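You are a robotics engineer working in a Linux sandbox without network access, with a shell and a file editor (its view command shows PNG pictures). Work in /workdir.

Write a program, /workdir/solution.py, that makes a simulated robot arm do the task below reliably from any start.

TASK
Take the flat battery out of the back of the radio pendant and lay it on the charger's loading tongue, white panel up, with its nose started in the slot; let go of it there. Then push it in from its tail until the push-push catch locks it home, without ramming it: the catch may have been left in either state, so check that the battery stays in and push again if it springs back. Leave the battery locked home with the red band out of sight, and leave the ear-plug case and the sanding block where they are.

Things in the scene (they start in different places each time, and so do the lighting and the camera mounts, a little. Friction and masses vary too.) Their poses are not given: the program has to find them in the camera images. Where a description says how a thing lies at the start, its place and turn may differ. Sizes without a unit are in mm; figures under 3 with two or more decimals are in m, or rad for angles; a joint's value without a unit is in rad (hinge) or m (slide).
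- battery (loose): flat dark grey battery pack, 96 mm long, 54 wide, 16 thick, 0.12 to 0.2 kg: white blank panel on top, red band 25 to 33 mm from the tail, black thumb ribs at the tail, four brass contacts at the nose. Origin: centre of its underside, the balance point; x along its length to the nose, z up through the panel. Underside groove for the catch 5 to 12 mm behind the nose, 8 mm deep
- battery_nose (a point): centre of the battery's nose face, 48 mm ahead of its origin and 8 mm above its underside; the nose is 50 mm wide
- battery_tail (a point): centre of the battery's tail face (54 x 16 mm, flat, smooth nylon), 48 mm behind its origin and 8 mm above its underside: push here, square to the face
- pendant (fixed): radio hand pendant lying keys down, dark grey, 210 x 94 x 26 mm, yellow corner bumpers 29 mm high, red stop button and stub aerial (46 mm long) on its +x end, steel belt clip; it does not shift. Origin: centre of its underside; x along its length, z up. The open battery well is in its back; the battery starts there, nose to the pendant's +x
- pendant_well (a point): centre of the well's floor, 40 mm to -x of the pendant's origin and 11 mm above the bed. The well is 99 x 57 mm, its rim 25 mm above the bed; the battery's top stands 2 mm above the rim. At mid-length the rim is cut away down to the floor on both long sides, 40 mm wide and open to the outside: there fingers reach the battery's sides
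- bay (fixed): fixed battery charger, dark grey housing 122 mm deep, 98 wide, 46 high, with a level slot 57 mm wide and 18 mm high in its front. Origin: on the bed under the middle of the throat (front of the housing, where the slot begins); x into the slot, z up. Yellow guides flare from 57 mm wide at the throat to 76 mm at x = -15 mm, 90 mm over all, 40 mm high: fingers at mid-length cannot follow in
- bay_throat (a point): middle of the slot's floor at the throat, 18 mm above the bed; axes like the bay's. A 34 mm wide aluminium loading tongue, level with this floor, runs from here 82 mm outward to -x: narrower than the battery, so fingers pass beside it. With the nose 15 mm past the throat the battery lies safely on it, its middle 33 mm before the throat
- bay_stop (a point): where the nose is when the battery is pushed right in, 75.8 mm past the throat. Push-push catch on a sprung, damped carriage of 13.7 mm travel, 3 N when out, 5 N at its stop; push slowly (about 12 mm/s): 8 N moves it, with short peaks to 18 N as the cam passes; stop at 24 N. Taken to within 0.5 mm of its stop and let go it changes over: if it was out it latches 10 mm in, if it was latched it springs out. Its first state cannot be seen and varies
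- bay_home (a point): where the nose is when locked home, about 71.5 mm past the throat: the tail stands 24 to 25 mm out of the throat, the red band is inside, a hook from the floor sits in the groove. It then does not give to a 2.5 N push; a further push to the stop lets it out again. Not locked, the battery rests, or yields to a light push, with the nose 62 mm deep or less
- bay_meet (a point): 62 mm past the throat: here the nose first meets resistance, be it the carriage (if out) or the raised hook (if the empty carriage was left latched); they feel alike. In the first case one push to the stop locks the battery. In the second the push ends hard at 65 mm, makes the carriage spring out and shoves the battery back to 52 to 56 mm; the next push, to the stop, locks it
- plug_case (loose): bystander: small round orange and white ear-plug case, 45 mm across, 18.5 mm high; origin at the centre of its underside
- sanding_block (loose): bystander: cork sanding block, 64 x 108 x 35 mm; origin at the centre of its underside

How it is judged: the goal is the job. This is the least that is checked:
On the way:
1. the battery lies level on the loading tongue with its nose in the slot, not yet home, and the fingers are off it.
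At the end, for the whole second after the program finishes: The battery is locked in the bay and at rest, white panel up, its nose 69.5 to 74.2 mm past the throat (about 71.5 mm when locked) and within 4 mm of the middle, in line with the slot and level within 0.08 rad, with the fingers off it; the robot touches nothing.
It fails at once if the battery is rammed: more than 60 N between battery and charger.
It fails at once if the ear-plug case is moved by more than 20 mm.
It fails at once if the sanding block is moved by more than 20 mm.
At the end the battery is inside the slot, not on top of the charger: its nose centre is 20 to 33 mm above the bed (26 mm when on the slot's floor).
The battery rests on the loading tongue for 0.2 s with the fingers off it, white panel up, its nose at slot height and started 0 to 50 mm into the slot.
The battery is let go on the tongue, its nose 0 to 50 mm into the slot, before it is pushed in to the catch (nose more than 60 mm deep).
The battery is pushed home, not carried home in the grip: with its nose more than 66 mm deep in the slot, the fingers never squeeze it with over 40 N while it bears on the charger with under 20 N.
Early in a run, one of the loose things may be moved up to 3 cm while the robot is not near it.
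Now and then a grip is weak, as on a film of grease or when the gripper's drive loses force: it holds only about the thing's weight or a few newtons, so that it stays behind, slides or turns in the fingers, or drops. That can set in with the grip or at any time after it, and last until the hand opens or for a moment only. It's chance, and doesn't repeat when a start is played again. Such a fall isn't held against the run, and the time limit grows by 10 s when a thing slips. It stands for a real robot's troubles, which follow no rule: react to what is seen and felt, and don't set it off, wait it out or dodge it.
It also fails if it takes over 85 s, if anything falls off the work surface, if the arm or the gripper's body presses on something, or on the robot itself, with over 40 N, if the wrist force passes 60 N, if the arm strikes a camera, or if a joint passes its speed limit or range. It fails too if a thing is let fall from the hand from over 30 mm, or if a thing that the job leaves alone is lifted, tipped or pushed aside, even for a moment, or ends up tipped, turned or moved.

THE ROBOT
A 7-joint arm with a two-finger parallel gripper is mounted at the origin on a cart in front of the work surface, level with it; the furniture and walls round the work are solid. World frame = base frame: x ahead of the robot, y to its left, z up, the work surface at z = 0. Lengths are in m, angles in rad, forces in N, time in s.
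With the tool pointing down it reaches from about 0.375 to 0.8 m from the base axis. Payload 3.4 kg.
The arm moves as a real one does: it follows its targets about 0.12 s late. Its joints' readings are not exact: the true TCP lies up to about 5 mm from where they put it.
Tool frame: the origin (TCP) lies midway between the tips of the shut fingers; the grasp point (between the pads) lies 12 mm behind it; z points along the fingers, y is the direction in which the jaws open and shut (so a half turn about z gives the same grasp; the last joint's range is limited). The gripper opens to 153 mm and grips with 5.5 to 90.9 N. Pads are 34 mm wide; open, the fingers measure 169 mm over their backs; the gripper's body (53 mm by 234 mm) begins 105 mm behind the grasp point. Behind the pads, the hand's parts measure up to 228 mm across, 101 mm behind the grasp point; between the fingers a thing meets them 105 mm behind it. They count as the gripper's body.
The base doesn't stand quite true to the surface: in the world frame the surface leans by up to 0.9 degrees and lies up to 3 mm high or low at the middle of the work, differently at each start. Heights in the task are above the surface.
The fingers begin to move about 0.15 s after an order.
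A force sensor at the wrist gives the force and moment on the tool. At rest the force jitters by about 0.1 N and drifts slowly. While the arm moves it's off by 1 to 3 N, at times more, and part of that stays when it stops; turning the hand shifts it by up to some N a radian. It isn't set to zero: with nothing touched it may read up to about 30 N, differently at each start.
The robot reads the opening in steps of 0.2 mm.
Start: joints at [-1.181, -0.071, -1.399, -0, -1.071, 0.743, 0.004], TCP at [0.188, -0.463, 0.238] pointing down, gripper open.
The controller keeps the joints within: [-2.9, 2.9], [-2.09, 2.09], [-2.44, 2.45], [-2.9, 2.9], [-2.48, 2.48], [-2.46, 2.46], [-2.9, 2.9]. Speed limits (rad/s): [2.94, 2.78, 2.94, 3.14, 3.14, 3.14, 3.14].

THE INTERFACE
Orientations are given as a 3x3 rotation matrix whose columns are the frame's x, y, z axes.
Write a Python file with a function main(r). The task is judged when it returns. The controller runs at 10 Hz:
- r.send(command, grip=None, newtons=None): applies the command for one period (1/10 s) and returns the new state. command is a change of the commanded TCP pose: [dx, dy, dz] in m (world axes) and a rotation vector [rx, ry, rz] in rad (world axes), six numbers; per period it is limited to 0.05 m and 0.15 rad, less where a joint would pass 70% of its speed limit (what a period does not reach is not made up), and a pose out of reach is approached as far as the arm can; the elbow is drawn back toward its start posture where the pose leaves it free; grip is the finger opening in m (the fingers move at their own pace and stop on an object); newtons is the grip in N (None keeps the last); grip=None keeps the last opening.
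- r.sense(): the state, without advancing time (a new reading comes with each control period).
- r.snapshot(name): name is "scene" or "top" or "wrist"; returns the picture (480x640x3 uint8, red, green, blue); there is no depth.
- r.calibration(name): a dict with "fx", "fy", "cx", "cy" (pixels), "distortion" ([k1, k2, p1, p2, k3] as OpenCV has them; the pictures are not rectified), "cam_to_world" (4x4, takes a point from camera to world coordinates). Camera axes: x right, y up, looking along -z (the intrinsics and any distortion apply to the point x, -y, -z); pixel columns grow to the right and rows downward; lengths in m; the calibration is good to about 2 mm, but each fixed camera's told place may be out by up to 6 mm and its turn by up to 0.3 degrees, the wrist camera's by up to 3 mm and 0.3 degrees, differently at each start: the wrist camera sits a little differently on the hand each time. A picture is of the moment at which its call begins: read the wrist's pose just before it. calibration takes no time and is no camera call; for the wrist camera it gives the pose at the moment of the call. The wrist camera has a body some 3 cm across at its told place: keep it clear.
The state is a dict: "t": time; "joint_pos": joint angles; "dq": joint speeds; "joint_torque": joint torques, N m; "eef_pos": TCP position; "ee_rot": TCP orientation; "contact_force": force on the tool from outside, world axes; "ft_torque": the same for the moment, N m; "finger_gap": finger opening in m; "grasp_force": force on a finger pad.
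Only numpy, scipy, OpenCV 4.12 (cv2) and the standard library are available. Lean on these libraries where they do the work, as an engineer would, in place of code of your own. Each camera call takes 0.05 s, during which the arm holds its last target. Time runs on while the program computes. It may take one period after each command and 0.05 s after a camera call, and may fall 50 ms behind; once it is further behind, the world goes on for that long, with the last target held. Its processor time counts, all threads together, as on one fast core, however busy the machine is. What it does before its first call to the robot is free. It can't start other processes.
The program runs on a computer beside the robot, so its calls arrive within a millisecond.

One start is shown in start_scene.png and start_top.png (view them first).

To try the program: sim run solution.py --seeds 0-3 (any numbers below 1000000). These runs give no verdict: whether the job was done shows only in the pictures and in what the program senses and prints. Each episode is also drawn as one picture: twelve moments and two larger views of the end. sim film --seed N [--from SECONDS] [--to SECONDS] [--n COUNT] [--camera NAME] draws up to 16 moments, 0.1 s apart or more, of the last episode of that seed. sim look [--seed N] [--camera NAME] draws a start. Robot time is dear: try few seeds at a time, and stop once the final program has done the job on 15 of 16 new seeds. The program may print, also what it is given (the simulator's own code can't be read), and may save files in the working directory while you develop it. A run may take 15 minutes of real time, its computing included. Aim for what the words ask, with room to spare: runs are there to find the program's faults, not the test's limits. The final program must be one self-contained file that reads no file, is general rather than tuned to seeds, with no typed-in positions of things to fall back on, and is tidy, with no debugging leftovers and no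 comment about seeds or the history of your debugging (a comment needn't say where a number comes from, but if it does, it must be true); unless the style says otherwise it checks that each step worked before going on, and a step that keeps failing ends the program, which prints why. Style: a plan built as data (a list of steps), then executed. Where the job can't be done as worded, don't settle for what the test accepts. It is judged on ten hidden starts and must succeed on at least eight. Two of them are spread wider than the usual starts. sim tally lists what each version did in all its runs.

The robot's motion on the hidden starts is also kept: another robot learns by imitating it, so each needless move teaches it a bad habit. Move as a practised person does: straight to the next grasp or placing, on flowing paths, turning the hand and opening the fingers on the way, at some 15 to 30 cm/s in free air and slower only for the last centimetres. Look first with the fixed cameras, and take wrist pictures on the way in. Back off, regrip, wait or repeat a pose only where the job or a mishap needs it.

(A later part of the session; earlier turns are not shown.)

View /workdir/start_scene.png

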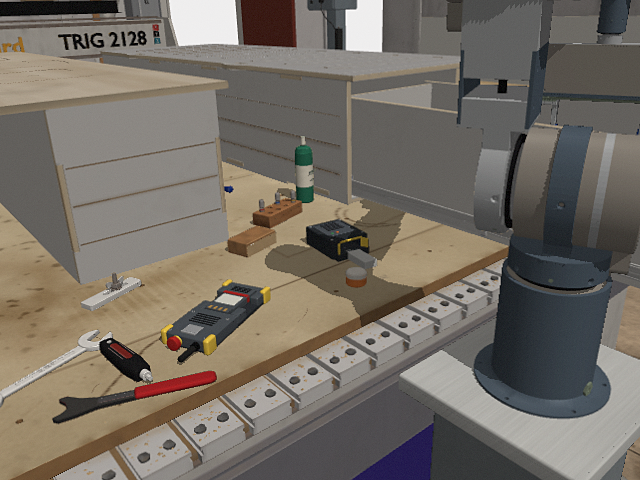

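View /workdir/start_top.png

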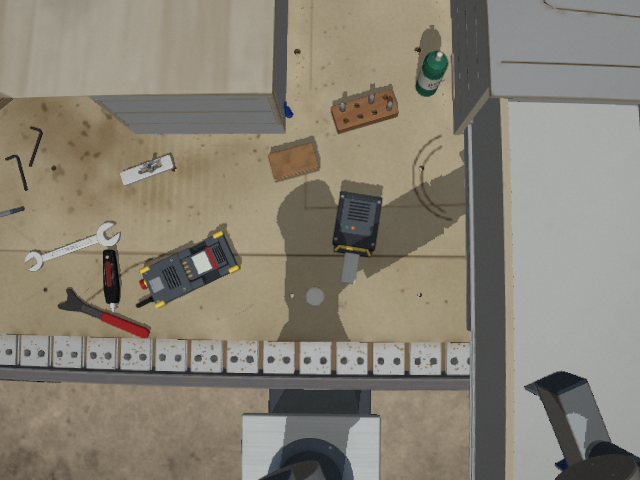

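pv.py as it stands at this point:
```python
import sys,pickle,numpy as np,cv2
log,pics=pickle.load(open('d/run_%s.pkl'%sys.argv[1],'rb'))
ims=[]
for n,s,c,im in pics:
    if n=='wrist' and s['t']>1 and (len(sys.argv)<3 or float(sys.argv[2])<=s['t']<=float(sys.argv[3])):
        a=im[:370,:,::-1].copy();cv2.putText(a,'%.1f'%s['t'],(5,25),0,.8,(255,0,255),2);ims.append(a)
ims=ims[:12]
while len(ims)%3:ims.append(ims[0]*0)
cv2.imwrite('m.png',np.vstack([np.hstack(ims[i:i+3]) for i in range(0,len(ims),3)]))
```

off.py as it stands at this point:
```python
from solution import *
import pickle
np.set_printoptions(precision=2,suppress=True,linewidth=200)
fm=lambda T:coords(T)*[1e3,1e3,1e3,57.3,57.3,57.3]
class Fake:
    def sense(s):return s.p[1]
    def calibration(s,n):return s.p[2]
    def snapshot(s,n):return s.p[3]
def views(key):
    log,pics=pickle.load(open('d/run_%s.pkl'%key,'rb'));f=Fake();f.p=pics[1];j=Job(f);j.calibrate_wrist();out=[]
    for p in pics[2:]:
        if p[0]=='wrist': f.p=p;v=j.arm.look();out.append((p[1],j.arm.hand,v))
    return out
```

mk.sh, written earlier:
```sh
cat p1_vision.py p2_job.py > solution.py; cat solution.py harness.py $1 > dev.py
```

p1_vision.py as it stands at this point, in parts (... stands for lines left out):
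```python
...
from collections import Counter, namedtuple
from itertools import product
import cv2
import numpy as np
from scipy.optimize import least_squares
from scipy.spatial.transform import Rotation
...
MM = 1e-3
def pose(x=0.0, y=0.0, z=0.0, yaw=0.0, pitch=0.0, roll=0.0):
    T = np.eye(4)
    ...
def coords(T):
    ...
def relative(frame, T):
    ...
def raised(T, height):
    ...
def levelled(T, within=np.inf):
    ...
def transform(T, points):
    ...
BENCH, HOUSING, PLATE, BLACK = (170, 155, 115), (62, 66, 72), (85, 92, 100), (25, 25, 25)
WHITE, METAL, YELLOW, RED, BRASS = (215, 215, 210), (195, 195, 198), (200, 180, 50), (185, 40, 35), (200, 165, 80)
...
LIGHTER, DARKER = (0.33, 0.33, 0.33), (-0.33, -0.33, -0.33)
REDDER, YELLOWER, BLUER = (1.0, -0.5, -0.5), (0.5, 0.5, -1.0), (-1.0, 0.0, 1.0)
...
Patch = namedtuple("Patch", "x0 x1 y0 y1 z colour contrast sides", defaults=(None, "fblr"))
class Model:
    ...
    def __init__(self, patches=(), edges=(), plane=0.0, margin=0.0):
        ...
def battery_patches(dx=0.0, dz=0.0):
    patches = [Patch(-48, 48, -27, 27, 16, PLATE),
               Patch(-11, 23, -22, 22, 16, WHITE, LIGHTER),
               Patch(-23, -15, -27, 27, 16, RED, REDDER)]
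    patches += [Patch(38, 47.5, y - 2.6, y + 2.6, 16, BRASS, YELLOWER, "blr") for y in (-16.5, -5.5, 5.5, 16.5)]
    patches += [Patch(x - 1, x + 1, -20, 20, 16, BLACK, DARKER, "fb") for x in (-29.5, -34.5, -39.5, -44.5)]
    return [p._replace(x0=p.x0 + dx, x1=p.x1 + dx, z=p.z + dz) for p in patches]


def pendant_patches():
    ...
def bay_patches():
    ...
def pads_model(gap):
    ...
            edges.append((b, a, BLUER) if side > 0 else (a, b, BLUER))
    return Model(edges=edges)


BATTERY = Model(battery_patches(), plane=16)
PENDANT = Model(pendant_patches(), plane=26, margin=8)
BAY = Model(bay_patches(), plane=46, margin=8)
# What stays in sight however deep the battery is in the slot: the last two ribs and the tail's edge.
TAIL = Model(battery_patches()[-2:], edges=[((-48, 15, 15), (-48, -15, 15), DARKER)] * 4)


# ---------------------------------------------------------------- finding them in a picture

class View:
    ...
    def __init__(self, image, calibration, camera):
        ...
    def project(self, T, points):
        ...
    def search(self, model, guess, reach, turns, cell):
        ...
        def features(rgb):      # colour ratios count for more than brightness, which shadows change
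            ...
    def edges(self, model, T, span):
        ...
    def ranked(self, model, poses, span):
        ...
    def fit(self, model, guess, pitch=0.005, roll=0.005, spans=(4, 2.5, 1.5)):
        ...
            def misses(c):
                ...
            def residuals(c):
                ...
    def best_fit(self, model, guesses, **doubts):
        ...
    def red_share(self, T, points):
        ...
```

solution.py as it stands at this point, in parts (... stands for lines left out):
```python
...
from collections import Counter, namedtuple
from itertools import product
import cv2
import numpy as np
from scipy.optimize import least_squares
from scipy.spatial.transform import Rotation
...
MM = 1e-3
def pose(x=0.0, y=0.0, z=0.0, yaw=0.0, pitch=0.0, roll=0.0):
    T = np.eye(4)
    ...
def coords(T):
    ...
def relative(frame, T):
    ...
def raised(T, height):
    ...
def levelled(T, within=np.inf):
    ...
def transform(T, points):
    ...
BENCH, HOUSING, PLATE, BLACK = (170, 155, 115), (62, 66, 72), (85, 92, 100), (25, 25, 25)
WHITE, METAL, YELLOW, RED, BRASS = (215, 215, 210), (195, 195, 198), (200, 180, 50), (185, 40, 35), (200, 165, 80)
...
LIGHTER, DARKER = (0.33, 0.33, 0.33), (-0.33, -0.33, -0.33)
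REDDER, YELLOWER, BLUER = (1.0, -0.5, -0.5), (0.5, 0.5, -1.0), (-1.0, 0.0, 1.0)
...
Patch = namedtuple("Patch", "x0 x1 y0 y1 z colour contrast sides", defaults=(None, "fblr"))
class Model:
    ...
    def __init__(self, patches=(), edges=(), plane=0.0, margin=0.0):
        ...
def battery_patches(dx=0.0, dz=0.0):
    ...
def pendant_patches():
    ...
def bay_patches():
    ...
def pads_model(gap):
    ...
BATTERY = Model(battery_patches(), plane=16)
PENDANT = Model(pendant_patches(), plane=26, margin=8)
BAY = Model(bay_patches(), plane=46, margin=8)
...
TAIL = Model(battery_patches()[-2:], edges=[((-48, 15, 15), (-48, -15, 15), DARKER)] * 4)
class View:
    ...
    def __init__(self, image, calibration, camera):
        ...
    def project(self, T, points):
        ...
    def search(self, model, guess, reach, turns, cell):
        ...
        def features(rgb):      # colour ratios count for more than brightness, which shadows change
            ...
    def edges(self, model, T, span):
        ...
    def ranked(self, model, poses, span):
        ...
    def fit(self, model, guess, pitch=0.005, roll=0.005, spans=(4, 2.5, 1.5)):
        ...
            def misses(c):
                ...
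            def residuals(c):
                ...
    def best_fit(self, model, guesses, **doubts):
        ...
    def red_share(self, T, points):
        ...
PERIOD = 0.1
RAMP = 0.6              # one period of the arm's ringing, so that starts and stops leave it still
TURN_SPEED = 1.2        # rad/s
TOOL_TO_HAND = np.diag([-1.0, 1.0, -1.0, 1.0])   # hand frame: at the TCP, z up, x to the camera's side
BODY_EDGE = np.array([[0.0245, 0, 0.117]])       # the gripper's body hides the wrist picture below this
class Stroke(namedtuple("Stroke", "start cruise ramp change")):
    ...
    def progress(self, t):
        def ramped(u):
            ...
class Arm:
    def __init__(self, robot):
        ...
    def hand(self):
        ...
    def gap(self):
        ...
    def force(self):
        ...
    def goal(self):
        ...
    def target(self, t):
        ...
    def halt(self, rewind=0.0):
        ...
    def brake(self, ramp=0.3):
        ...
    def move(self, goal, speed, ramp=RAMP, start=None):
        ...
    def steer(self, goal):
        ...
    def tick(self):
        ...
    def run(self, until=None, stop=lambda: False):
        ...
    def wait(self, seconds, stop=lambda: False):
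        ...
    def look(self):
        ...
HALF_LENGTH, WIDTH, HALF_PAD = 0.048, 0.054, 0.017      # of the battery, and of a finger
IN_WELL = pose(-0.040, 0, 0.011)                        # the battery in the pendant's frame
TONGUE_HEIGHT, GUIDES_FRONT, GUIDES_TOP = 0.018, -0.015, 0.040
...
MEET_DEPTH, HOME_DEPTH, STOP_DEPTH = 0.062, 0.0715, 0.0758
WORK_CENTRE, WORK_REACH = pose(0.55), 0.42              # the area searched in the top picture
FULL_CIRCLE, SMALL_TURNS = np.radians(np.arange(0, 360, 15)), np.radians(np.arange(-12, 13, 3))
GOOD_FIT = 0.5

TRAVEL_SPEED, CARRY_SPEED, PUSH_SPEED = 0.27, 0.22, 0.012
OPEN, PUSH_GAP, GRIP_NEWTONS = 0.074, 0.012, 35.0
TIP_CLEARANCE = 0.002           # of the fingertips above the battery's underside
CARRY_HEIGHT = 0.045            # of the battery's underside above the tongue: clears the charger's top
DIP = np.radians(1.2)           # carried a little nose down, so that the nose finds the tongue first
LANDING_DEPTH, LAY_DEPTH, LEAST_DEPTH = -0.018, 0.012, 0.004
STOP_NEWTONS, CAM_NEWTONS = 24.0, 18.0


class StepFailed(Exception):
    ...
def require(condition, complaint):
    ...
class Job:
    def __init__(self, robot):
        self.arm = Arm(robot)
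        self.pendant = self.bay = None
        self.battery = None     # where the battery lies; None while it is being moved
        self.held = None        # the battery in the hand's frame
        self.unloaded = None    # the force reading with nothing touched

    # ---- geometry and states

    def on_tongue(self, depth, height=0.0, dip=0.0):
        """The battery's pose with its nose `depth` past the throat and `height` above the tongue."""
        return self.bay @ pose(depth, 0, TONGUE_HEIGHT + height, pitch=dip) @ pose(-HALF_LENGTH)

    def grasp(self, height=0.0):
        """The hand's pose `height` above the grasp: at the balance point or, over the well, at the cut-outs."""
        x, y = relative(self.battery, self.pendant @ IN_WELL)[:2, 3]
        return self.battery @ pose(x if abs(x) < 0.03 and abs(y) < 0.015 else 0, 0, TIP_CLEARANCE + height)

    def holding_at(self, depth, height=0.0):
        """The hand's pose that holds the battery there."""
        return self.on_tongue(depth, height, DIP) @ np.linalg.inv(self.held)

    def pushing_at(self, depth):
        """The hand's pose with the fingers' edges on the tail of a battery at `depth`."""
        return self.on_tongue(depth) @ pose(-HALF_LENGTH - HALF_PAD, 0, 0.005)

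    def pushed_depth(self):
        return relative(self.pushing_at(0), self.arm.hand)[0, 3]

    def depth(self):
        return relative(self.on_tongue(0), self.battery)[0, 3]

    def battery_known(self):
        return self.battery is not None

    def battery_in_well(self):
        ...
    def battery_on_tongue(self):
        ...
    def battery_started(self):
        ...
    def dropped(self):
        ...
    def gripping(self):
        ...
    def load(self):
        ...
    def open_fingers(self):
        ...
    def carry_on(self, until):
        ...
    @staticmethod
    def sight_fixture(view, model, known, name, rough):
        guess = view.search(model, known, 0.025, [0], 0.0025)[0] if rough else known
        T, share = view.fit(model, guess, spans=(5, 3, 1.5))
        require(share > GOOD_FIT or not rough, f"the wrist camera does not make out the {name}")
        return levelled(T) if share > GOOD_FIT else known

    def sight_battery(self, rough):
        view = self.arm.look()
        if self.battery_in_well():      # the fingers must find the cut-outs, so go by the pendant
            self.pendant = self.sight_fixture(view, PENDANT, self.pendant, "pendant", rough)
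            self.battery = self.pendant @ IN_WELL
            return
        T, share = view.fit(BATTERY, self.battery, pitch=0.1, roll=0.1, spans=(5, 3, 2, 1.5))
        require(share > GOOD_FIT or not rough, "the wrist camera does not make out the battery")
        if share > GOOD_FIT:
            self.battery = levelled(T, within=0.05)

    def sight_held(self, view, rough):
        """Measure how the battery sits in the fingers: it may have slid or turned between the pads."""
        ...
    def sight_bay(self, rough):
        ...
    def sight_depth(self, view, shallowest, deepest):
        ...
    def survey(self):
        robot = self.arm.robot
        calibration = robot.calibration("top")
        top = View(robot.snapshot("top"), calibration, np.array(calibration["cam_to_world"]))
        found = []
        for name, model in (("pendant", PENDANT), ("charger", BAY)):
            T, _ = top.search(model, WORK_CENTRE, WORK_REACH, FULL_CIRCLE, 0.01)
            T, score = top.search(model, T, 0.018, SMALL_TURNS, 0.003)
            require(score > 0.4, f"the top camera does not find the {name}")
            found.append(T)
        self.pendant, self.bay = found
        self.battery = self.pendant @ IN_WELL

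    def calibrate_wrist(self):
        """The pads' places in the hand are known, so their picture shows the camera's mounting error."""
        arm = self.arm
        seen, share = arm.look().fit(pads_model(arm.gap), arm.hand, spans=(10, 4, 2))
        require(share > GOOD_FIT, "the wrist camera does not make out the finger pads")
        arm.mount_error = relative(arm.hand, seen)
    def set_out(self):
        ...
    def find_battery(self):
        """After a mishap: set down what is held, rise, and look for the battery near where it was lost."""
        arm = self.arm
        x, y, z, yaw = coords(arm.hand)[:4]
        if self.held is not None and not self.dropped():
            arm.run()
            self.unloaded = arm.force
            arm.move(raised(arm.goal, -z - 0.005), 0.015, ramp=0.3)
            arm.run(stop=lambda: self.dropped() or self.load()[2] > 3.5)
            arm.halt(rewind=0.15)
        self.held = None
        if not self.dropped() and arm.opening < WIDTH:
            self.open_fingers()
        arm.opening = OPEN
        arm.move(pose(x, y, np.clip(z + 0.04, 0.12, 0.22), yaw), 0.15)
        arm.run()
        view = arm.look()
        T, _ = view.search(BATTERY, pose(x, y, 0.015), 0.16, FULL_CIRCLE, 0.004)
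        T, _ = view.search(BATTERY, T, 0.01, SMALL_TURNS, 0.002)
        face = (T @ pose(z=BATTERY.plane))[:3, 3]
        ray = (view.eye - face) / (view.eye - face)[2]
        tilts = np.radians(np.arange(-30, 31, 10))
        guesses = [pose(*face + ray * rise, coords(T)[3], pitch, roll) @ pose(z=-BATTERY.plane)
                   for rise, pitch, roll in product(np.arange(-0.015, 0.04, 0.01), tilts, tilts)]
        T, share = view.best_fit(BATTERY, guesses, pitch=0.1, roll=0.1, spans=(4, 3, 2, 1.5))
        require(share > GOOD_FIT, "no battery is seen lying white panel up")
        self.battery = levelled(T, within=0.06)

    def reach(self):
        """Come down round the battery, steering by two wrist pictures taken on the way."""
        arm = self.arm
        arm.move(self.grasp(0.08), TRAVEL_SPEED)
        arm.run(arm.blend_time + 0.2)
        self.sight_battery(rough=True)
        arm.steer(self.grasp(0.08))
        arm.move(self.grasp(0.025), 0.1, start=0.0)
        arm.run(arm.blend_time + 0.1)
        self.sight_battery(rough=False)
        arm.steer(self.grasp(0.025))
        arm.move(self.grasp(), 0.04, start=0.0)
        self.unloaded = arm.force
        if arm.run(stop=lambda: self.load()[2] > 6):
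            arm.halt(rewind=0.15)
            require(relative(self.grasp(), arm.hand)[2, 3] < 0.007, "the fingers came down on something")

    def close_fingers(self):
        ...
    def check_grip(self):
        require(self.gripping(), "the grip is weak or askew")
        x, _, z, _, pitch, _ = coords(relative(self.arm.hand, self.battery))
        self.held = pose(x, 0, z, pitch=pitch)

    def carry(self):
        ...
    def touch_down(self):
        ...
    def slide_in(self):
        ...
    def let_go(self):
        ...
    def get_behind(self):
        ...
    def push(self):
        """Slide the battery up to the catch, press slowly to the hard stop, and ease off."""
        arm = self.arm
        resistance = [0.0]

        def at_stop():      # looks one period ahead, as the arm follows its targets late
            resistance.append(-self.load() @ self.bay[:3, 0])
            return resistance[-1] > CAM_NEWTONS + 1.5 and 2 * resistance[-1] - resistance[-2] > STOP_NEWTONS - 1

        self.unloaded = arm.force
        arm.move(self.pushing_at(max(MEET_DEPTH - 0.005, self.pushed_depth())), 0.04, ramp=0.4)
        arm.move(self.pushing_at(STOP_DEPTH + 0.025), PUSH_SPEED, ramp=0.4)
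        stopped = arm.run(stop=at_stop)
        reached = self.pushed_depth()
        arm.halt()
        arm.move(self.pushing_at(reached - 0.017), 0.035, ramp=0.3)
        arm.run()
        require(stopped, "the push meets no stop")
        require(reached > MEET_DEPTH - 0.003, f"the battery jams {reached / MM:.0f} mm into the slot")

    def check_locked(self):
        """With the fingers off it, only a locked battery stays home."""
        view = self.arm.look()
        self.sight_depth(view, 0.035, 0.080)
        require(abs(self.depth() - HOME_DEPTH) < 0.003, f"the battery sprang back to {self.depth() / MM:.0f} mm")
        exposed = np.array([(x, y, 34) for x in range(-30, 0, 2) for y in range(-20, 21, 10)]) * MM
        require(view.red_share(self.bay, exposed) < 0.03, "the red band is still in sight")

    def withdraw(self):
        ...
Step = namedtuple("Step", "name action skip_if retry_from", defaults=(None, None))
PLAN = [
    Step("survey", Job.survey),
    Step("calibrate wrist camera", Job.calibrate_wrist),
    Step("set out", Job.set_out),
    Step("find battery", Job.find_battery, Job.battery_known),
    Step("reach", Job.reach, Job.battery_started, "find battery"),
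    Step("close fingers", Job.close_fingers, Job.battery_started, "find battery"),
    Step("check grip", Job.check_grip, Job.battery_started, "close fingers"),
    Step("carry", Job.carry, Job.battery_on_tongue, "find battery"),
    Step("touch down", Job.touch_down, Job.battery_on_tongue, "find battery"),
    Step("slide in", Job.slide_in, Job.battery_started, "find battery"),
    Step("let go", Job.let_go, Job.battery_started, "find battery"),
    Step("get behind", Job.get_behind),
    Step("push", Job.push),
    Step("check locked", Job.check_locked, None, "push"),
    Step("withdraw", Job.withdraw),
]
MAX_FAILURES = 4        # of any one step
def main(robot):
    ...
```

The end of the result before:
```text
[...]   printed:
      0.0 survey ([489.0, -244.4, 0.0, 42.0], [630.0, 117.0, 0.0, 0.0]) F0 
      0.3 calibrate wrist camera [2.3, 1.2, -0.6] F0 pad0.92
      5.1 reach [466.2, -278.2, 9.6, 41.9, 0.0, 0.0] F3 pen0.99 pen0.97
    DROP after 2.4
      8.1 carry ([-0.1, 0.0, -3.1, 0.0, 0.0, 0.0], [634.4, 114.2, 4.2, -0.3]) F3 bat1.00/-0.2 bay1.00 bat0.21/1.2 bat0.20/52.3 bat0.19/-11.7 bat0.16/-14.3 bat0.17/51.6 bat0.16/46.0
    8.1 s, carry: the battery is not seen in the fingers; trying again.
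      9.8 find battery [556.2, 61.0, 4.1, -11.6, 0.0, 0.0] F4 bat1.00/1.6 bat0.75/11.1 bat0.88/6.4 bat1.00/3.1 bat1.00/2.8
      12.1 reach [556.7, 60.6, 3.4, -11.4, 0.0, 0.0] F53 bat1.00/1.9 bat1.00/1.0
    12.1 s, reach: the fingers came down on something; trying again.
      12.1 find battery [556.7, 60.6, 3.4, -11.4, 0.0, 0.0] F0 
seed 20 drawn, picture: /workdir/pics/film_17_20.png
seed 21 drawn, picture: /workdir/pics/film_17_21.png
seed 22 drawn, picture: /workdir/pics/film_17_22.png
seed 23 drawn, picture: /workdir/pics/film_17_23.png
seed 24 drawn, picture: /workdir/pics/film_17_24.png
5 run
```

```bash
cd /workdir; ls -t d | head -3; sim film --seed 24 --from 7.6 --to 12.1 --n 12 --camera wrist; python3 pv.py 15202 24 30; cp m.png m2.png
```

```text
run_15202.pkl
run_33956.pkl
run_49383.pkl
picture: /workdir/pics/part_0_24.png
```

View /workdir/pics/part_0_24.png

View /workdir/m2.png

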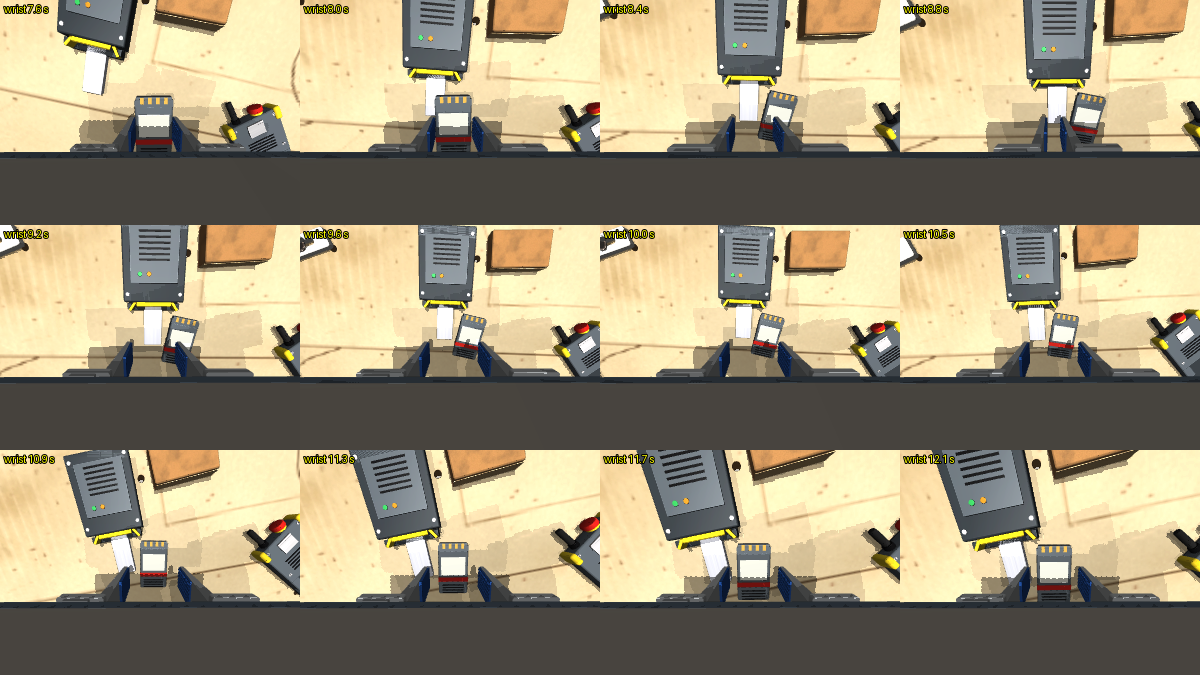

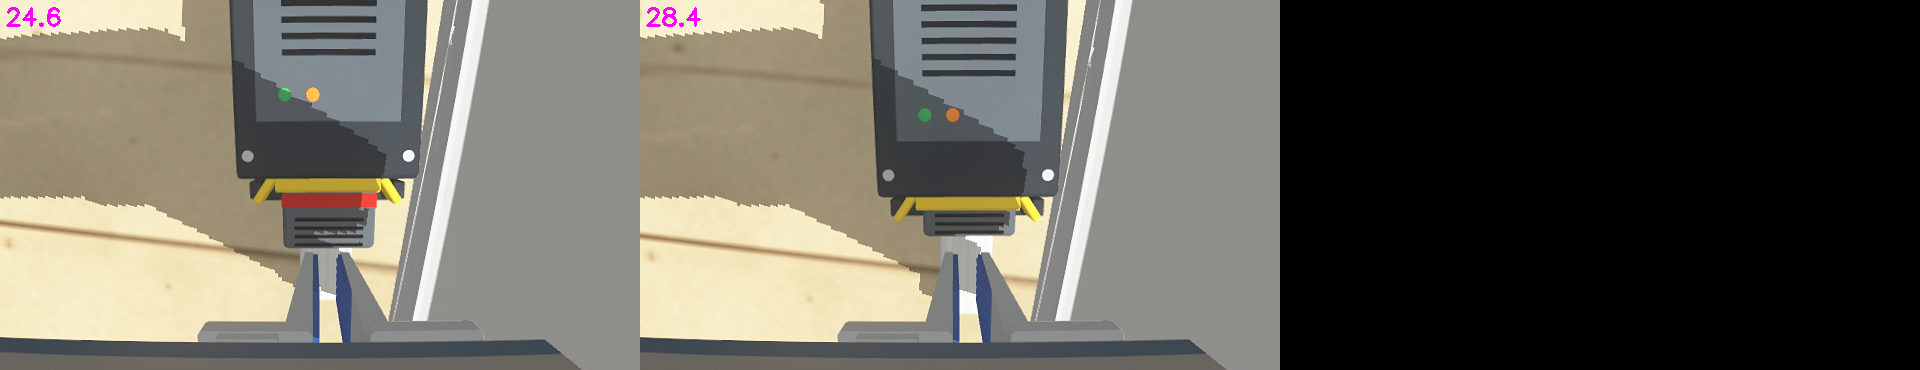

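```bash
cd /workdir; cat > cal2.py <<'E'
from off import *
import glob
rows=[]
for f in sorted(glob.glob('d/run_*.pkl')):
    key=f[6:-4];V=views(key)
    for s,H,v in V:
        if abs(s['finger_gap']-.012)>.002: continue
        best=max([v.fit(BAY,H@pose(x,0,-.023),spans=(5,3,1.5)) for x in (.052,.055,.058,.061,.064,.067)],key=lambda a:a[1]);B=levelled(best[0])
        xs=np.arange(-50,2,.1);P=np.array([[(x,y,34) for y in range(-12,13,3)] for x in xs]).reshape(-1,3)*MM
        g=cv2.remap(v.image,v.project(B,P).reshape(len(xs),-1,2).astype('f4'),None,cv2.INTER_LINEAR).mean(1).mean(1)
        d=np.gradient(g);from scipy.signal import find_peaks
        print(key,'%.1f %.2f'%(s['t'],best[1]),'dark edges',xs[find_peaks(-d,height=.8,distance=15)[0]],'light',xs[find_peaks(d,height=.8,distance=15)[0]])
        rows.append((key,B,v))
pickle.dump(rows,open('lock.pkl','wb'))
E
python3 cal2.py
```

```text
12807 20.6 0.83 dark edges [-42.4 -36.4 -31.6 -26.2 -19.1  -9.7  -1.1] light [-45.7 -44.2 -39.2 -34.4 -29.5 -24.2 -18.3  -7.8   0.1]
12807 24.4 0.83 dark edges [-24.6 -18.6 -13.5 -10.2  -1.6] light [-37.5 -34.4 -31.4 -21.5 -16.9 -11.6  -8.4  -0.5   1.2]
15202 24.6 1.00 dark edges [-41.4 -35.5 -32.4 -30.8 -25.2  -0.9] light [-47.6 -45.7 -43.8 -38.4 -36.7 -33.8 -28.2 -23.5  -8.5]
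15202 28.4 1.00 dark edges [-24.1 -22.3 -18.4 -13.1  -1.3] light [-37.5 -33.9 -30.1 -27.9 -26.4 -21.2 -16.  -11.2  -9.4  -7.7]
33956 25.6 1.00 dark edges [-24.2 -18.1 -13.   -1.5] light [-47.5 -42.3 -37.2 -33.6 -31.8 -21.2 -16.5 -11.1  -8.7  -0.3]
40019 19.8 1.00 dark edges [-24.9 -23.1 -18.6 -13.3  -9.9  -0.9] light [-49.2 -47.  -44.8 -21.4 -16.8 -11.7  -8.9   0.2]
40019 20.9 0.18 dark edges [-12.2 -10.6  -7.   -3.2  -0.4] light [-41.2 -38.1 -36.6 -33.8 -31.   -9.2  -5.4  -1.7   0.7]
41668 19.8 0.99 dark edges [-42.4 -36.3 -31.3 -26.1  -9.8  -1.4] light [-47.6 -44.6 -39.3 -34.3 -29.6 -24.4 -18.5  -8.2   0.3]
41668 23.4 0.99 dark edges [-24.5 -18.8 -13.2  -1.7] light [-36.9 -35.2 -33.6 -21.7 -16.5 -11.5  -8.8  -0.6]
49383 24.6 0.96 dark edges [-24.8 -18.6 -13.4 -10.6  -1.4] light [-39.8 -37.6 -34.5 -23.1 -21.6 -16.9 -11.7  -8.8  -0.8   0.9]
70555 18.5 0.99 dark edges [-41.3 -35.7 -30.3 -25.6 -17.6  -1. ] light [-47.  -44.9 -43.1 -39.  -34.  -28.7 -23.8 -18.   -9.4  -7.9]
70555 22.5 0.99 dark edges [-24.3 -18.4 -12.9  -1.4] light [-36.9 -35.1 -33.3 -21.2 -16.5 -11.2  -8.2]
77485 19.1 1.00 dark edges [-24.6 -18.4 -13.2  -1.5] light [-37.3 -35.5 -33.7 -21.5 -16.7 -14.6 -11.3  -9.2  -0.8]
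81989 21.3 0.78 dark edges [-24.2 -17.5 -13.   -1.5] light [-37.1 -33.9 -21.2 -15.9 -11.3  -9.4  -7.6   0.2]
82026 23.1 1.00 dark edges [-24.5 -18.6 -13.2  -1.5] light [-37.7 -35.6 -33.8 -21.6 -16.9 -11.4  -8.7  -0.5]
89895 19.2 0.79 dark edges [-24.4 -18.4 -13.2 -10.3  -1.5] light [-37.7 -35.8 -33.5 -21.2 -15.9 -11.2  -8.3  -6.1  -4.3   0.1]
97930 20.7 1.00 dark edges [-24.4 -22.9 -18.1 -13.6  -1.9] light [-37.9 -34.1 -21.9 -16.5 -11.8  -8.8  -4.6  -3.1  -0.6]
```

```bash
cd /workdir; python3 - <<'E'
def rep(s,a,b):
    assert s.count(a)==1,a
    return s.replace(a,b)
s=open('p1_vision.py').read()
s=rep(s,"(-29.5, -34.5, -39.5, -44.5)","(-29.7, -34.7, -39.7, -44.7)")
a=s.index("# What stays in sight");b=s.index("\n\n\n# ----",a)
s=s[:a]+'''# For a battery deep in the slot the tail's rounded edge counts several times: the ribs look all alike.
TAIL = Model(battery_patches(), edges=[((-46.8, 15, 16), (-46.8, -15, 16), DARKER)] * 5)

# Boxes round the fixtures' parts, which the fingers must miss: x0, x1, y0, y1, top.
PENDANT_BOXES = np.array([(-108, -60, -50, 50, 29), (-60, -20, -47, 47, 11), (-20, 120, -50, 50, 29),
                          (105, 151, 17, 30, 20)]) * MM
BAY_BOXES = np.array([(-82, 0, -17, 17, 18), (-15, 0, -45, 45, 40), (0, 122, -49, 49, 46)]) * MM'''+s[b:]
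open('p1_vision.py','w').write(s)

s=open('p2_job.py').read()
a=s.index("    def grasp(self");b=s.index("    def holding_at")
s=s[:a]+'''    def grasp(self, height=0.0):
        """The hand's pose `height` above the grasp."""
        return self.battery @ pose(self.grasp_offset, 0, TIP_CLEARANCE + height)

    def choose_grasp(self):
        """Grasp as near the balance point as the fixtures, and whatever the fingers have met, allow."""
        def cost(offset):
            tips = transform(self.battery @ pose(offset, 0, TIP_CLEARANCE), FINGERTIPS)
            hits = 0
            for fixture, boxes in ((self.pendant, PENDANT_BOXES), (self.bay, BAY_BOXES)):
                x, y, z = transform(np.linalg.inv(fixture), tips).T[:, :, None]
                x0, x1, y0, y1, top = (boxes + np.array([-2.5, 2.5, -2.5, 2.5, -1]) * MM).T
                hits += np.sum((x > x0) & (x < x1) & (y > y0) & (y < y1) & (z < top))
            return sum(abs(offset - tried) < 0.02 for tried in self.blocked), hits, abs(offset)

        self.grasp_offset = min(GRASP_OFFSETS, key=cost)

'''+s[b:]
s=rep(s,"CARRY_HEIGHT = 0.045 ","""GRASP_OFFSETS = np.arange(-42, 25) * MM
FINGERTIPS = np.array(list(product(np.linspace(-17, 17, 7), (-47, -38, -30, 30, 38, 47), [0]))) * MM
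CARRY_HEIGHT = 0.045 """)
s=rep(s,"        self.unloaded = None ","""        self.grasp_offset = 0.0     # of the fingers along the battery
        self.blocked = []       # grasp offsets at which the fingers came down on something
        self.reached = 0.0      # the depth at which the last push stopped
        self.unloaded = None """)
s=rep(s,'''    def sight_battery(self, rough):''','''    def sight_battery(self, rough):''')
s=rep(s,'''            self.battery = self.pendant @ IN_WELL
            return
        T, share = view.fit(BATTERY, self.battery, pitch=0.1, roll=0.1, spans=(5, 3, 2, 1.5))
        require(share > GOOD_FIT or not rough, "the wrist camera does not make out the battery")
        if share > GOOD_FIT:
            self.battery = levelled(T, within=0.05)
''','''            self.battery = self.pendant @ IN_WELL
        else:
            T, share = view.fit(BATTERY, self.battery, pitch=0.1, roll=0.1, spans=(5, 3, 2, 1.5))
            require(share > GOOD_FIT or not rough, "the wrist camera does not make out the battery")
            if share > GOOD_FIT:
                self.battery = levelled(T, within=0.06)
        if rough:
            self.choose_grasp()
''')
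s=rep(s,'''        self.battery = levelled(T, within=0.06)

    def reach''','''        self.battery = levelled(T, within=0.06)
        T, share = view.fit(BAY, view.search(BAY, self.bay, 0.025, [0], 0.0025)[0], spans=(5, 3, 1.5))
        if share > 0.75:        # the charger is in the picture too, and may be in the fingers' way
            self.bay = levelled(T)
        self.choose_grasp()

    def reach''')
s=rep(s,'''        arm.move(self.grasp(0.025), 0.1, start=0.0)
''','''        # In the well the fingers' way is known to be free; elsewhere they feel their way down.
        slow_from, speed = (0.025, 0.04) if self.battery_in_well() and not self.blocked else (0.04, 0.015)
        arm.move(self.grasp(slow_from), 0.1, start=0.0)
''')
s=rep(s,'''        arm.steer(self.grasp(0.025))
        arm.move(self.grasp(), 0.04, start=0.0)
''','''        arm.steer(self.grasp(slow_from))
        arm.move(self.grasp(), speed, start=0.0)
''')
s=rep(s,'''        if arm.run(stop=lambda: self.load()[2] > 6):
            arm.halt(rewind=0.15)
            require(relative(self.grasp(), arm.hand)[2, 3] < 0.007, "the fingers came down on something")
''','''        if arm.run(stop=lambda: self.load()[2] > 5):
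            arm.halt(rewind=0.25)
            arm.tick()
            if relative(self.grasp(), arm.hand)[2, 3] > 0.008:
                self.blocked.append(self.grasp_offset)
                raise StepFailed("the fingers came down on something")
''')
s=rep(s,"        self.held = pose(x, 0, z, pitch=pitch)\n","        self.held, self.blocked = pose(x, 0, z, pitch=pitch), []\n")
s=rep(s,"        reached = self.pushed_depth()","        self.reached = self.pushed_depth()")
s=rep(s,"self.pushing_at(reached - 0.017)","self.pushing_at(self.reached - 0.017)")
s=rep(s,'''require(reached > MEET_DEPTH - 0.003, f"the battery jams {reached / MM:.0f} mm''','''require(self.reached > MEET_DEPTH - 0.003, f"the battery jams {self.reached / MM:.0f} mm''')
s=rep(s,'''        require(abs(self.depth() - HOME_DEPTH) < 0.003, f"the battery sprang back to {self.depth() / MM:.0f} mm")
''','''        require(self.reached > HOME_DEPTH and abs(self.depth() - HOME_DEPTH) < 0.0035,
                f"pushed to {self.reached / MM:.0f} mm, the battery sprang back to {self.depth() / MM:.0f} mm")
''')
open('p2_job.py','w').write(s)
E
sh mk.sh; python3 - <<'E'
from off import *
rows=pickle.load(open('lock.pkl','rb'))
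for key,B,v in rows:
    D=np.arange(.035,.08,.0005);S=np.array([np.nansum(np.clip(v.edges(TAIL,B@pose(d-.048,0,.018),.5)[2],0,.4)) for d in D])
    i=S.argmax();S2=np.where(abs(D-D[i])>.002,S,0);j=S2.argmax()
    ex=np.array([(x, y, 34) for x in range(-30, 0, 2) for y in range(-20, 21, 10)]) * MM
    print(key,'%.1f %.1f | %.1f %.1f'%(D[i]*1e3,S[i],D[j]*1e3,S[j]),v.red_share(B,ex))
E
```

```text
12807 52.5 34.8 | 58.0 21.3 0.28
12807 70.0 22.6 | 75.5 16.8 0.0
15202 53.0 32.3 | 58.5 18.2 0.26666666666666666
15202 70.5 19.8 | 76.5 13.4 0.0
33956 70.5 22.9 | 76.5 18.3 0.0
40019 70.0 21.6 | 75.5 13.6 0.0
40019 71.5 8.9 | 77.0 7.9 0.0
41668 52.5 34.7 | 63.0 21.6 0.25333333333333335
41668 70.0 23.0 | 76.0 17.8 0.0
49383 69.5 22.8 | 76.0 16.2 0.0
70555 53.0 34.7 | 59.0 18.5 0.25333333333333335
70555 70.5 22.9 | 76.5 16.7 0.0
77485 70.0 22.6 | 76.0 18.8 0.0
81989 70.5 22.6 | 76.5 18.6 0.0
82026 70.5 22.8 | 76.0 19.0 0.0
89895 70.5 22.8 | 76.0 17.3 0.0
97930 70.5 23.0 | 76.0 18.1 0.0
```

```bash
cd /workdir; cat > x_light.py <<'E'
def _light(j):
    arm=j.arm; arm.move(j.pushing_at(.067),.02,ramp=.3);arm.run(); arm.wait(.3); j.unloaded=arm.force
    arm.move(j.pushing_at(.074),0.002,ramp=0.2)
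    arm.run(stop=lambda:-j.load()@j.bay[:3,0]>1.5); print('LIGHT %.1f stop %.1f'%(j.pushed_depth()*1e3,j.reached*1e3)); arm.halt()
PLAN.insert(len(PLAN)-1,Step('light',_light,None,None))
E
sh mk.sh "x_drop.py x_light.py"; sim run dev.py --seeds 24-24; sed -i 's/^DELAYS=.*/DELAYS=[0.5,0.7,0.9,2.7,3.0]/' x_drop.py;  sh mk.sh x_drop.py; sim run dev.py --seeds 25-29
```

```text
seed 24: ran (31.6 s, 0.65 s of it while the program computed)
  peaks (forces smoothed over 0.04 s; joint_speed as a share of its limit): {'wrist_N': 23.71, 'joint_speed': 0.34}
  printed:
      0.0 survey ([489.0, -244.4, 0.0, 42.0], [630.0, 117.0, 0.0, 0.0]) F0 
      0.3 calibrate wrist camera [2.3, 1.2, -0.6] F0 pad0.92
      5.0 reach [466.2, -278.2, 9.3, 41.9, 0.0, 0.0] F3 pen1.00 pen0.95
    DROP after 2.4
      8.1 carry ([-0.0, 0.0, -2.8, 0.0, 0.0, 0.0], [634.3, 114.2, 4.5, -0.3]) F3 bat1.00/-0.6 bay1.00 bat0.16/1.4 bat0.16/-15.1 bat0.20/-12.5 bat0.17/52.2 bat0.16/-13.8 bat0.13/-6.9
    8.1 s, carry: the battery is not seen in the fingers; trying again.
      9.7 find battery [556.5, 61.3, 3.9, -10.0, 0.0, 0.0] F4 bat0.73/3.3 bat0.98/0.8 bat0.98/-0.5 bat0.98/0.8 bat0.99/0.6 bay1.00
      14.3 reach [556.7, 61.1, 3.7, -10.0, 0.0, 0.0] F1 bat0.99/1.5 bat1.00/1.3
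      16.8 carry ([33.1, 0.0, -3.0, 0.0, 0.0, 0.0], [634.4, 113.7, 4.5, -0.5]) F3 bat1.00/0.8 bay0.87 bat1.00/1.7 bay0.77 bat1.00/2.0
      17.9 touch down [0.4, -0.4, -0.6] F4 
      19.1 slide in  F2 
      19.4 let go [12.2, -0.2, 0.3, -0.0, 0.5, 0.8] F2 bat0.88/0.5 bat0.88/0.6 bat0.88/0.5 bat0.88/0.6 bat0.88/0.5
      25.5 push reached 76.2 F24 
      25.5 check locked  F0 
    LIGHT 71.2 stop 75.6
    The battery is locked home, its nose 69.5 mm past the throat.
    KEY 31394 T 30.2
seed 24 drawn, picture: /workdir/pics/film_18_24.png
1 run
seed 25: ran (29.38 s, 1.03 s of it while the program computed)
  peaks (forces smoothed over 0.04 s; joint_speed as a share of its limit): {'wrist_N': 25.36, 'joint_speed': 0.32}
  printed:
      0.0 survey ([558.5, 87.2, 0.0, 69.0], [592.4, -101.3, 0.0, -18.0]) F0 
      0.7 calibrate wrist camera [-1.4, 0.8, 0.5] F0 pad0.92
      6.2 reach [546.8, 55.3, 12.1, 67.3, 0.0, 0.0] F3 pen0.99 pen0.97
    DROP after 0.5
      7.6 carry ([0.1, 0.0, -2.8, 0.0, 0.1, 0.0], [592.4, -101.3, 0.0, -18.0]) F3 bat0.22/-7.3
    7.6 s, carry: the battery slipped out of the fingers; trying again.
      8.6 find battery [548.0, 55.9, 13.0, 67.0, 0.0, 0.0] F2 bat0.99/1.1 bat0.99/1.0 bat0.99/1.2 bat0.58/-11.4 bat0.99/-0.7 bay0.56
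      11.6 reach [547.4, 55.0, 11.2, 67.6, 0.0, 0.0] F1 pen0.88 pen0.85
      14.9 carry ([0.4, 0.0, -1.5, 0.0, 1.2, 0.0], [596.3, -98.1, 0.0, -17.0]) F3 bat1.00/0.8 bay1.00 bat1.00/2.2 bay0.93 bat1.00/1.2
      15.8 touch down [0.6, -0.2, 1.2] F15 
      17.0 slide in  F15 
      17.3 let go [12.2, -0.3, 2.3, -0.8, 1.1, -0.2] F2 bat0.81/1.1 bat0.81/1.1 bat0.81/1.1 bat0.81/1.1 bat0.81/1.1
      22.9 push reached 67.2 F24 
      22.9 check locked  F0 
    22.9 s, check locked: pushed to 65 mm, the battery sprang back to 52 mm; trying again.
      26.9 push reached 76.5 F26 
      26.9 check locked  F0 
    The battery is locked home, its nose 70.0 mm past the throat.
    KEY 49730 T 28.0
seed 26: ran (36.79 s, 1.49 s of it while the program computed)
  peaks (forces smoothed over 0.04 s; joint_speed as a share of its limit): {'wrist_N': 24.27, 'joint_speed': 0.19}
  printed:
      0.0 survey ([466.8, 217.2, 0.0, 87.0], [607.3, -202.5, 0.0, 6.0]) F0 
      0.7 calibrate wrist camera [-2.5, -0.5, 1.1] F0 pad0.92
      6.5 reach [466.4, 177.3, 9.0, 86.5, 0.0, 0.0] F3 pen0.51 pen0.99
    DROP after 2.7
      10.2 carry ([-0.2, 0.0, -2.9, 0.0, 0.0, 0.0], [614.2, -205.8, -2.5, 6.6]) F4 bat1.00/0.7 bay0.79 bat0.99/2.0
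    10.2 s, carry: the battery slipped out of the fingers; trying again.
      11.5 find battery [477.6, -223.5, -0.0, 7.0, 0.0, 0.0] F2 bat0.95/-0.4 bat0.98/-1.0 bat0.98/-1.7 bat1.00/0.1 bat0.95/-1.0 bay0.99
      16.5 reach [478.1, -224.6, -0.4, 6.9, 0.0, 0.0] F1 bat0.84/0.3 bat1.00/1.0
      17.4 carry ([-0.2, 0.0, -2.7, 0.0, 0.1, 0.0], [614.4, -204.6, -2.2, 6.9]) F2 
    17.4 s, carry: the battery slipped out of the fingers; trying again.
      18.5 find battery [476.4, -224.4, -2.0, 7.3, 3.5, 0.0] F1 bat0.99/2.1 bat0.60/-10.7 bat1.00/3.5 bat0.96/4.4 bat0.99/2.9 bay0.83
      23.2 reach [477.4, -224.2, -0.8, 7.0, 0.0, 0.0] F1 bat1.00/1.7 bat1.00/1.0
      25.7 carry ([0.2, 0.0, -1.9, 0.0, 0.0, 0.0], [614.5, -205.5, -2.1, 6.9]) F3 bat0.97/0.7 bay0.83 bat0.99/1.5 bay0.99 bat0.99/2.0
      26.4 touch down [0.6, -0.3, 1.8] F10 
      27.6 slide in  F8 
      27.9 let go [11.9, -0.3, 2.0, 0.0, 0.8, -0.0] F1 bat0.82/0.8 bat0.80/0.8 bat0.81/0.8 bat0.81/0.8 bat0.81/0.8
      34.3 push reached 76.3 F25 
      34.3 check locked  F0 
    The battery is locked home, its nose 70.5 mm past the throat.
    KEY 96763 T 35.4
seed 27: ran (13.82 s, 1.62 s of it while the program computed)
  peaks (forces smoothed over 0.04 s; joint_speed as a share of its limit): {'wrist_N': 2.02, 'joint_speed': 0.4}
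  printed:
      0.0 survey ([485.0, -112.6, 0.0, 66.0], [480.0, 190.0, 0.0, -6.0]) F0 
      0.7 calibrate wrist camera [0.2, -3.2, -0.7] F0 pad0.92
      5.7 reach [467.1, -143.4, 12.1, 66.2, 0.0, 0.0] F4 pen1.00 pen0.98
    DROP after 0.7
      7.4 carry ([0.1, 0.0, -1.7, 0.0, 0.0, 0.0], [480.0, 190.0, 0.0, -6.0]) F4 bat1.00/-0.4
    7.4 s, carry: the battery slipped out of the fingers; trying again.
      8.6 find battery  F2 bat0.04/29.5 bat0.07/-29.6 bat0.04/31.2 bat0.09/-27.5 bat0.07/19.1
    8.6 s, find battery: no battery is seen lying white panel up; trying again.
      9.9 find battery  F1 bat0.00/-30.0 bat0.00/-30.0 bat0.00/-30.0 bat0.00/-30.0 bat0.00/-30.0
    9.9 s, find battery: no battery is seen lying white panel up; trying again.
      11.1 find battery  F1 bat0.00/-30.0 bat0.00/-30.0 bat0.00/-30.0 bat0.00/-30.0 bat0.00/-30.0
    11.1 s, find battery: no battery is seen lying white panel up; trying again.
      12.1 find battery  F1 bat0.00/-30.0 bat0.00/-30.0 bat0.00/-30.0 bat0.00/-30.0 bat0.00/-30.0
    Giving up: 'find battery' failed 4 times: no battery is seen lying white panel up.
    KEY 24311 T 12.5
seed 28: ran (37.38 s, 1.68 s of it while the program computed)
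  peaks (forces smoothed over 0.04 s; joint_speed as a share of its limit): {'wrist_N': 24.45, 'joint_speed': 0.27}
  printed:
      0.0 survey ([631.8, 271.3, 0.0, 132.0], [538.4, -286.5, 0.0, -9.0]) F0 
      0.9 calibrate wrist camera [1.5, -0.1, -0.8] F0 pad0.92
      7.1 reach [657.8, 237.3, 17.2, 131.0, 0.0, 0.0] F3 pen0.96 pen0.97
    DROP after 0.7
      8.7 carry ([-0.0, 0.0, -3.1, 0.0, 0.0, 0.0], [538.4, -286.5, 0.0, -9.0]) F3 bat1.00/0.6
    8.7 s, carry: the battery slipped out of the fingers; trying again.
      9.9 find battery [647.7, 213.6, 33.9, 122.2, 0.0, 6.8] F2 bat0.83/5.5 bat0.95/3.0 bat0.94/3.7 bat0.95/3.7 bat0.94/3.8 bay0.00
      15.0 reach [647.2, 213.3, 31.7, 122.1, 0.0, 6.3] F3 bat0.98/3.8 bat1.00/3.4
      19.2 carry ([-16.1, 0.0, -2.9, 0.0, 2.8, 0.0], [537.4, -293.6, 3.5, -12.7]) F3 bat1.00/2.5 bay0.96 bat1.00/1.3 bay0.99 bat1.00/1.2
      20.1 touch down [0.3, -0.5, 0.0] F8 
      20.9 slide in  F4 
      21.2 let go [-2.8, -0.2, -0.6, -0.1, -0.7, 0.0] F4 bat0.76/-0.7 bat0.76/-0.7 bat0.76/-0.7 bat0.76/-0.7 bat0.76/-0.7
    21.2 s, let go: the battery does not lie level with its nose in the slot; trying again.
      22.6 find battery [486.9, -281.7, 18.9, -13.0, 0.0, 0.0] F1 bat0.91/2.3 bat0.92/1.9 bat0.91/3.6 bat0.91/1.6 bat0.92/1.3 bay0.97
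      27.1 reach [488.0, -282.2, 21.8, -13.1, 0.0, 0.0] F1 bat0.92/0.8 bat0.93/-0.0
      28.2 slide in  F2 
      28.5 let go [13.5, -0.2, 0.6, 0.2, 0.1, 0.3] F7 bat0.79/0.1 bat0.79/-0.0 bat0.79/0.0 bat0.79/0.1 bat0.79/0.0
      34.9 push reached 76.5 F25 
      34.9 check locked  F0 
    The battery is locked home, its nose 70.5 mm past the throat.
    KEY 76536 T 36.0
seed 29: ran (36.26 s, 1.71 s of it while the program computed)
  peaks (forces smoothed over 0.04 s; joint_speed as a share of its limit): {'wrist_N': 24.35, 'joint_speed': 0.49}
  printed:
      0.0 survey ([537.9, -153.3, 0.0, 48.0], [512.8, 63.2, 0.0, 3.0]) F0 
      0.6 calibrate wrist camera [-1.7, -1.4, 1.7] F0 pad0.92
      5.5 reach [513.4, -182.8, 14.1, 47.9, 0.0, 0.0] F6 pen0.78 pen0.98
    DROP after 0.9
      7.3 carry ([-0.2, 0.0, -1.9, 0.0, 1.3, 0.0], [512.8, 63.2, 0.0, 3.0]) F3 bat1.00/1.1
    7.3 s, carry: the battery slipped out of the fingers; trying again.
      8.5 find battery  F3 bat0.14/-25.5 bat0.18/-33.8 bat0.15/24.7 bat0.17/15.7 bat0.18/25.3
    8.5 s, find battery: no battery is seen lying white panel up; trying again.
      9.9 find battery [463.6, -93.1, 1.8, 60.5, 0.0, 0.0] F1 bat0.94/1.2 bat0.94/0.6 bat0.93/1.1 bat0.70/1.0 bat0.70/8.1 bay1.00
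      15.2 reach [465.4, -94.4, 2.0, 60.9, 0.0, 0.0] F2 bat1.00/1.4 bat1.00/1.2
      18.1 carry ([-18.9, 0.0, -2.1, 0.0, 0.0, 0.0], [516.3, 65.3, -1.2, 1.7]) F4 bat1.00/0.8 bay0.96 bat1.00/1.8 bay0.96 bat1.00/2.1
      18.9 touch down [0.4, -0.3, 1.7] F13 
      19.6 slide in  F9 
      19.9 let go [-6.1, -0.3, 1.3, -0.1, 0.2, -0.5] F4 bat1.00/0.2 bat1.00/0.2 bat1.00/0.2 bat1.00/0.2 bat1.00/0.2
    19.9 s, let go: the battery does not lie level with its nose in the slot; trying again.
      21.2 find battery [461.0, 64.0, 16.5, 1.6, 0.0, 0.0] F1 bat1.00/1.8 bat0.98/3.0 bat1.00/2.8 bat1.00/1.5 bat1.00/1.4 bay0.98
      25.8 reach [462.1, 63.6, 17.6, 1.7, 0.0, 0.0] F1 bat0.99/1.0 bat1.00/1.0
      27.0 slide in  F2 
      27.3 let go [13.5, -0.5, 1.5, -0.1, 0.8, -0.4] F7 bat0.83/0.8 bat0.83/0.8 bat0.83/0.7 bat0.83/0.8 bat0.83/0.8
      33.8 push reached 77.1 F24 
      33.8 check locked  F0 
    The battery is locked home, its nose 70.5 mm past the throat.
    KEY 62162 T 34.9
seed 25 drawn, picture: /workdir/pics/film_23_25.png
seed 26 drawn, picture: /workdir/pics/film_23_26.png
seed 27 drawn, picture: /workdir/pics/film_23_27.png
seed 28 drawn, picture: /workdir/pics/film_23_28.png
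seed 29 drawn, picture: /workdir/pics/film_23_29.png
5 run
```

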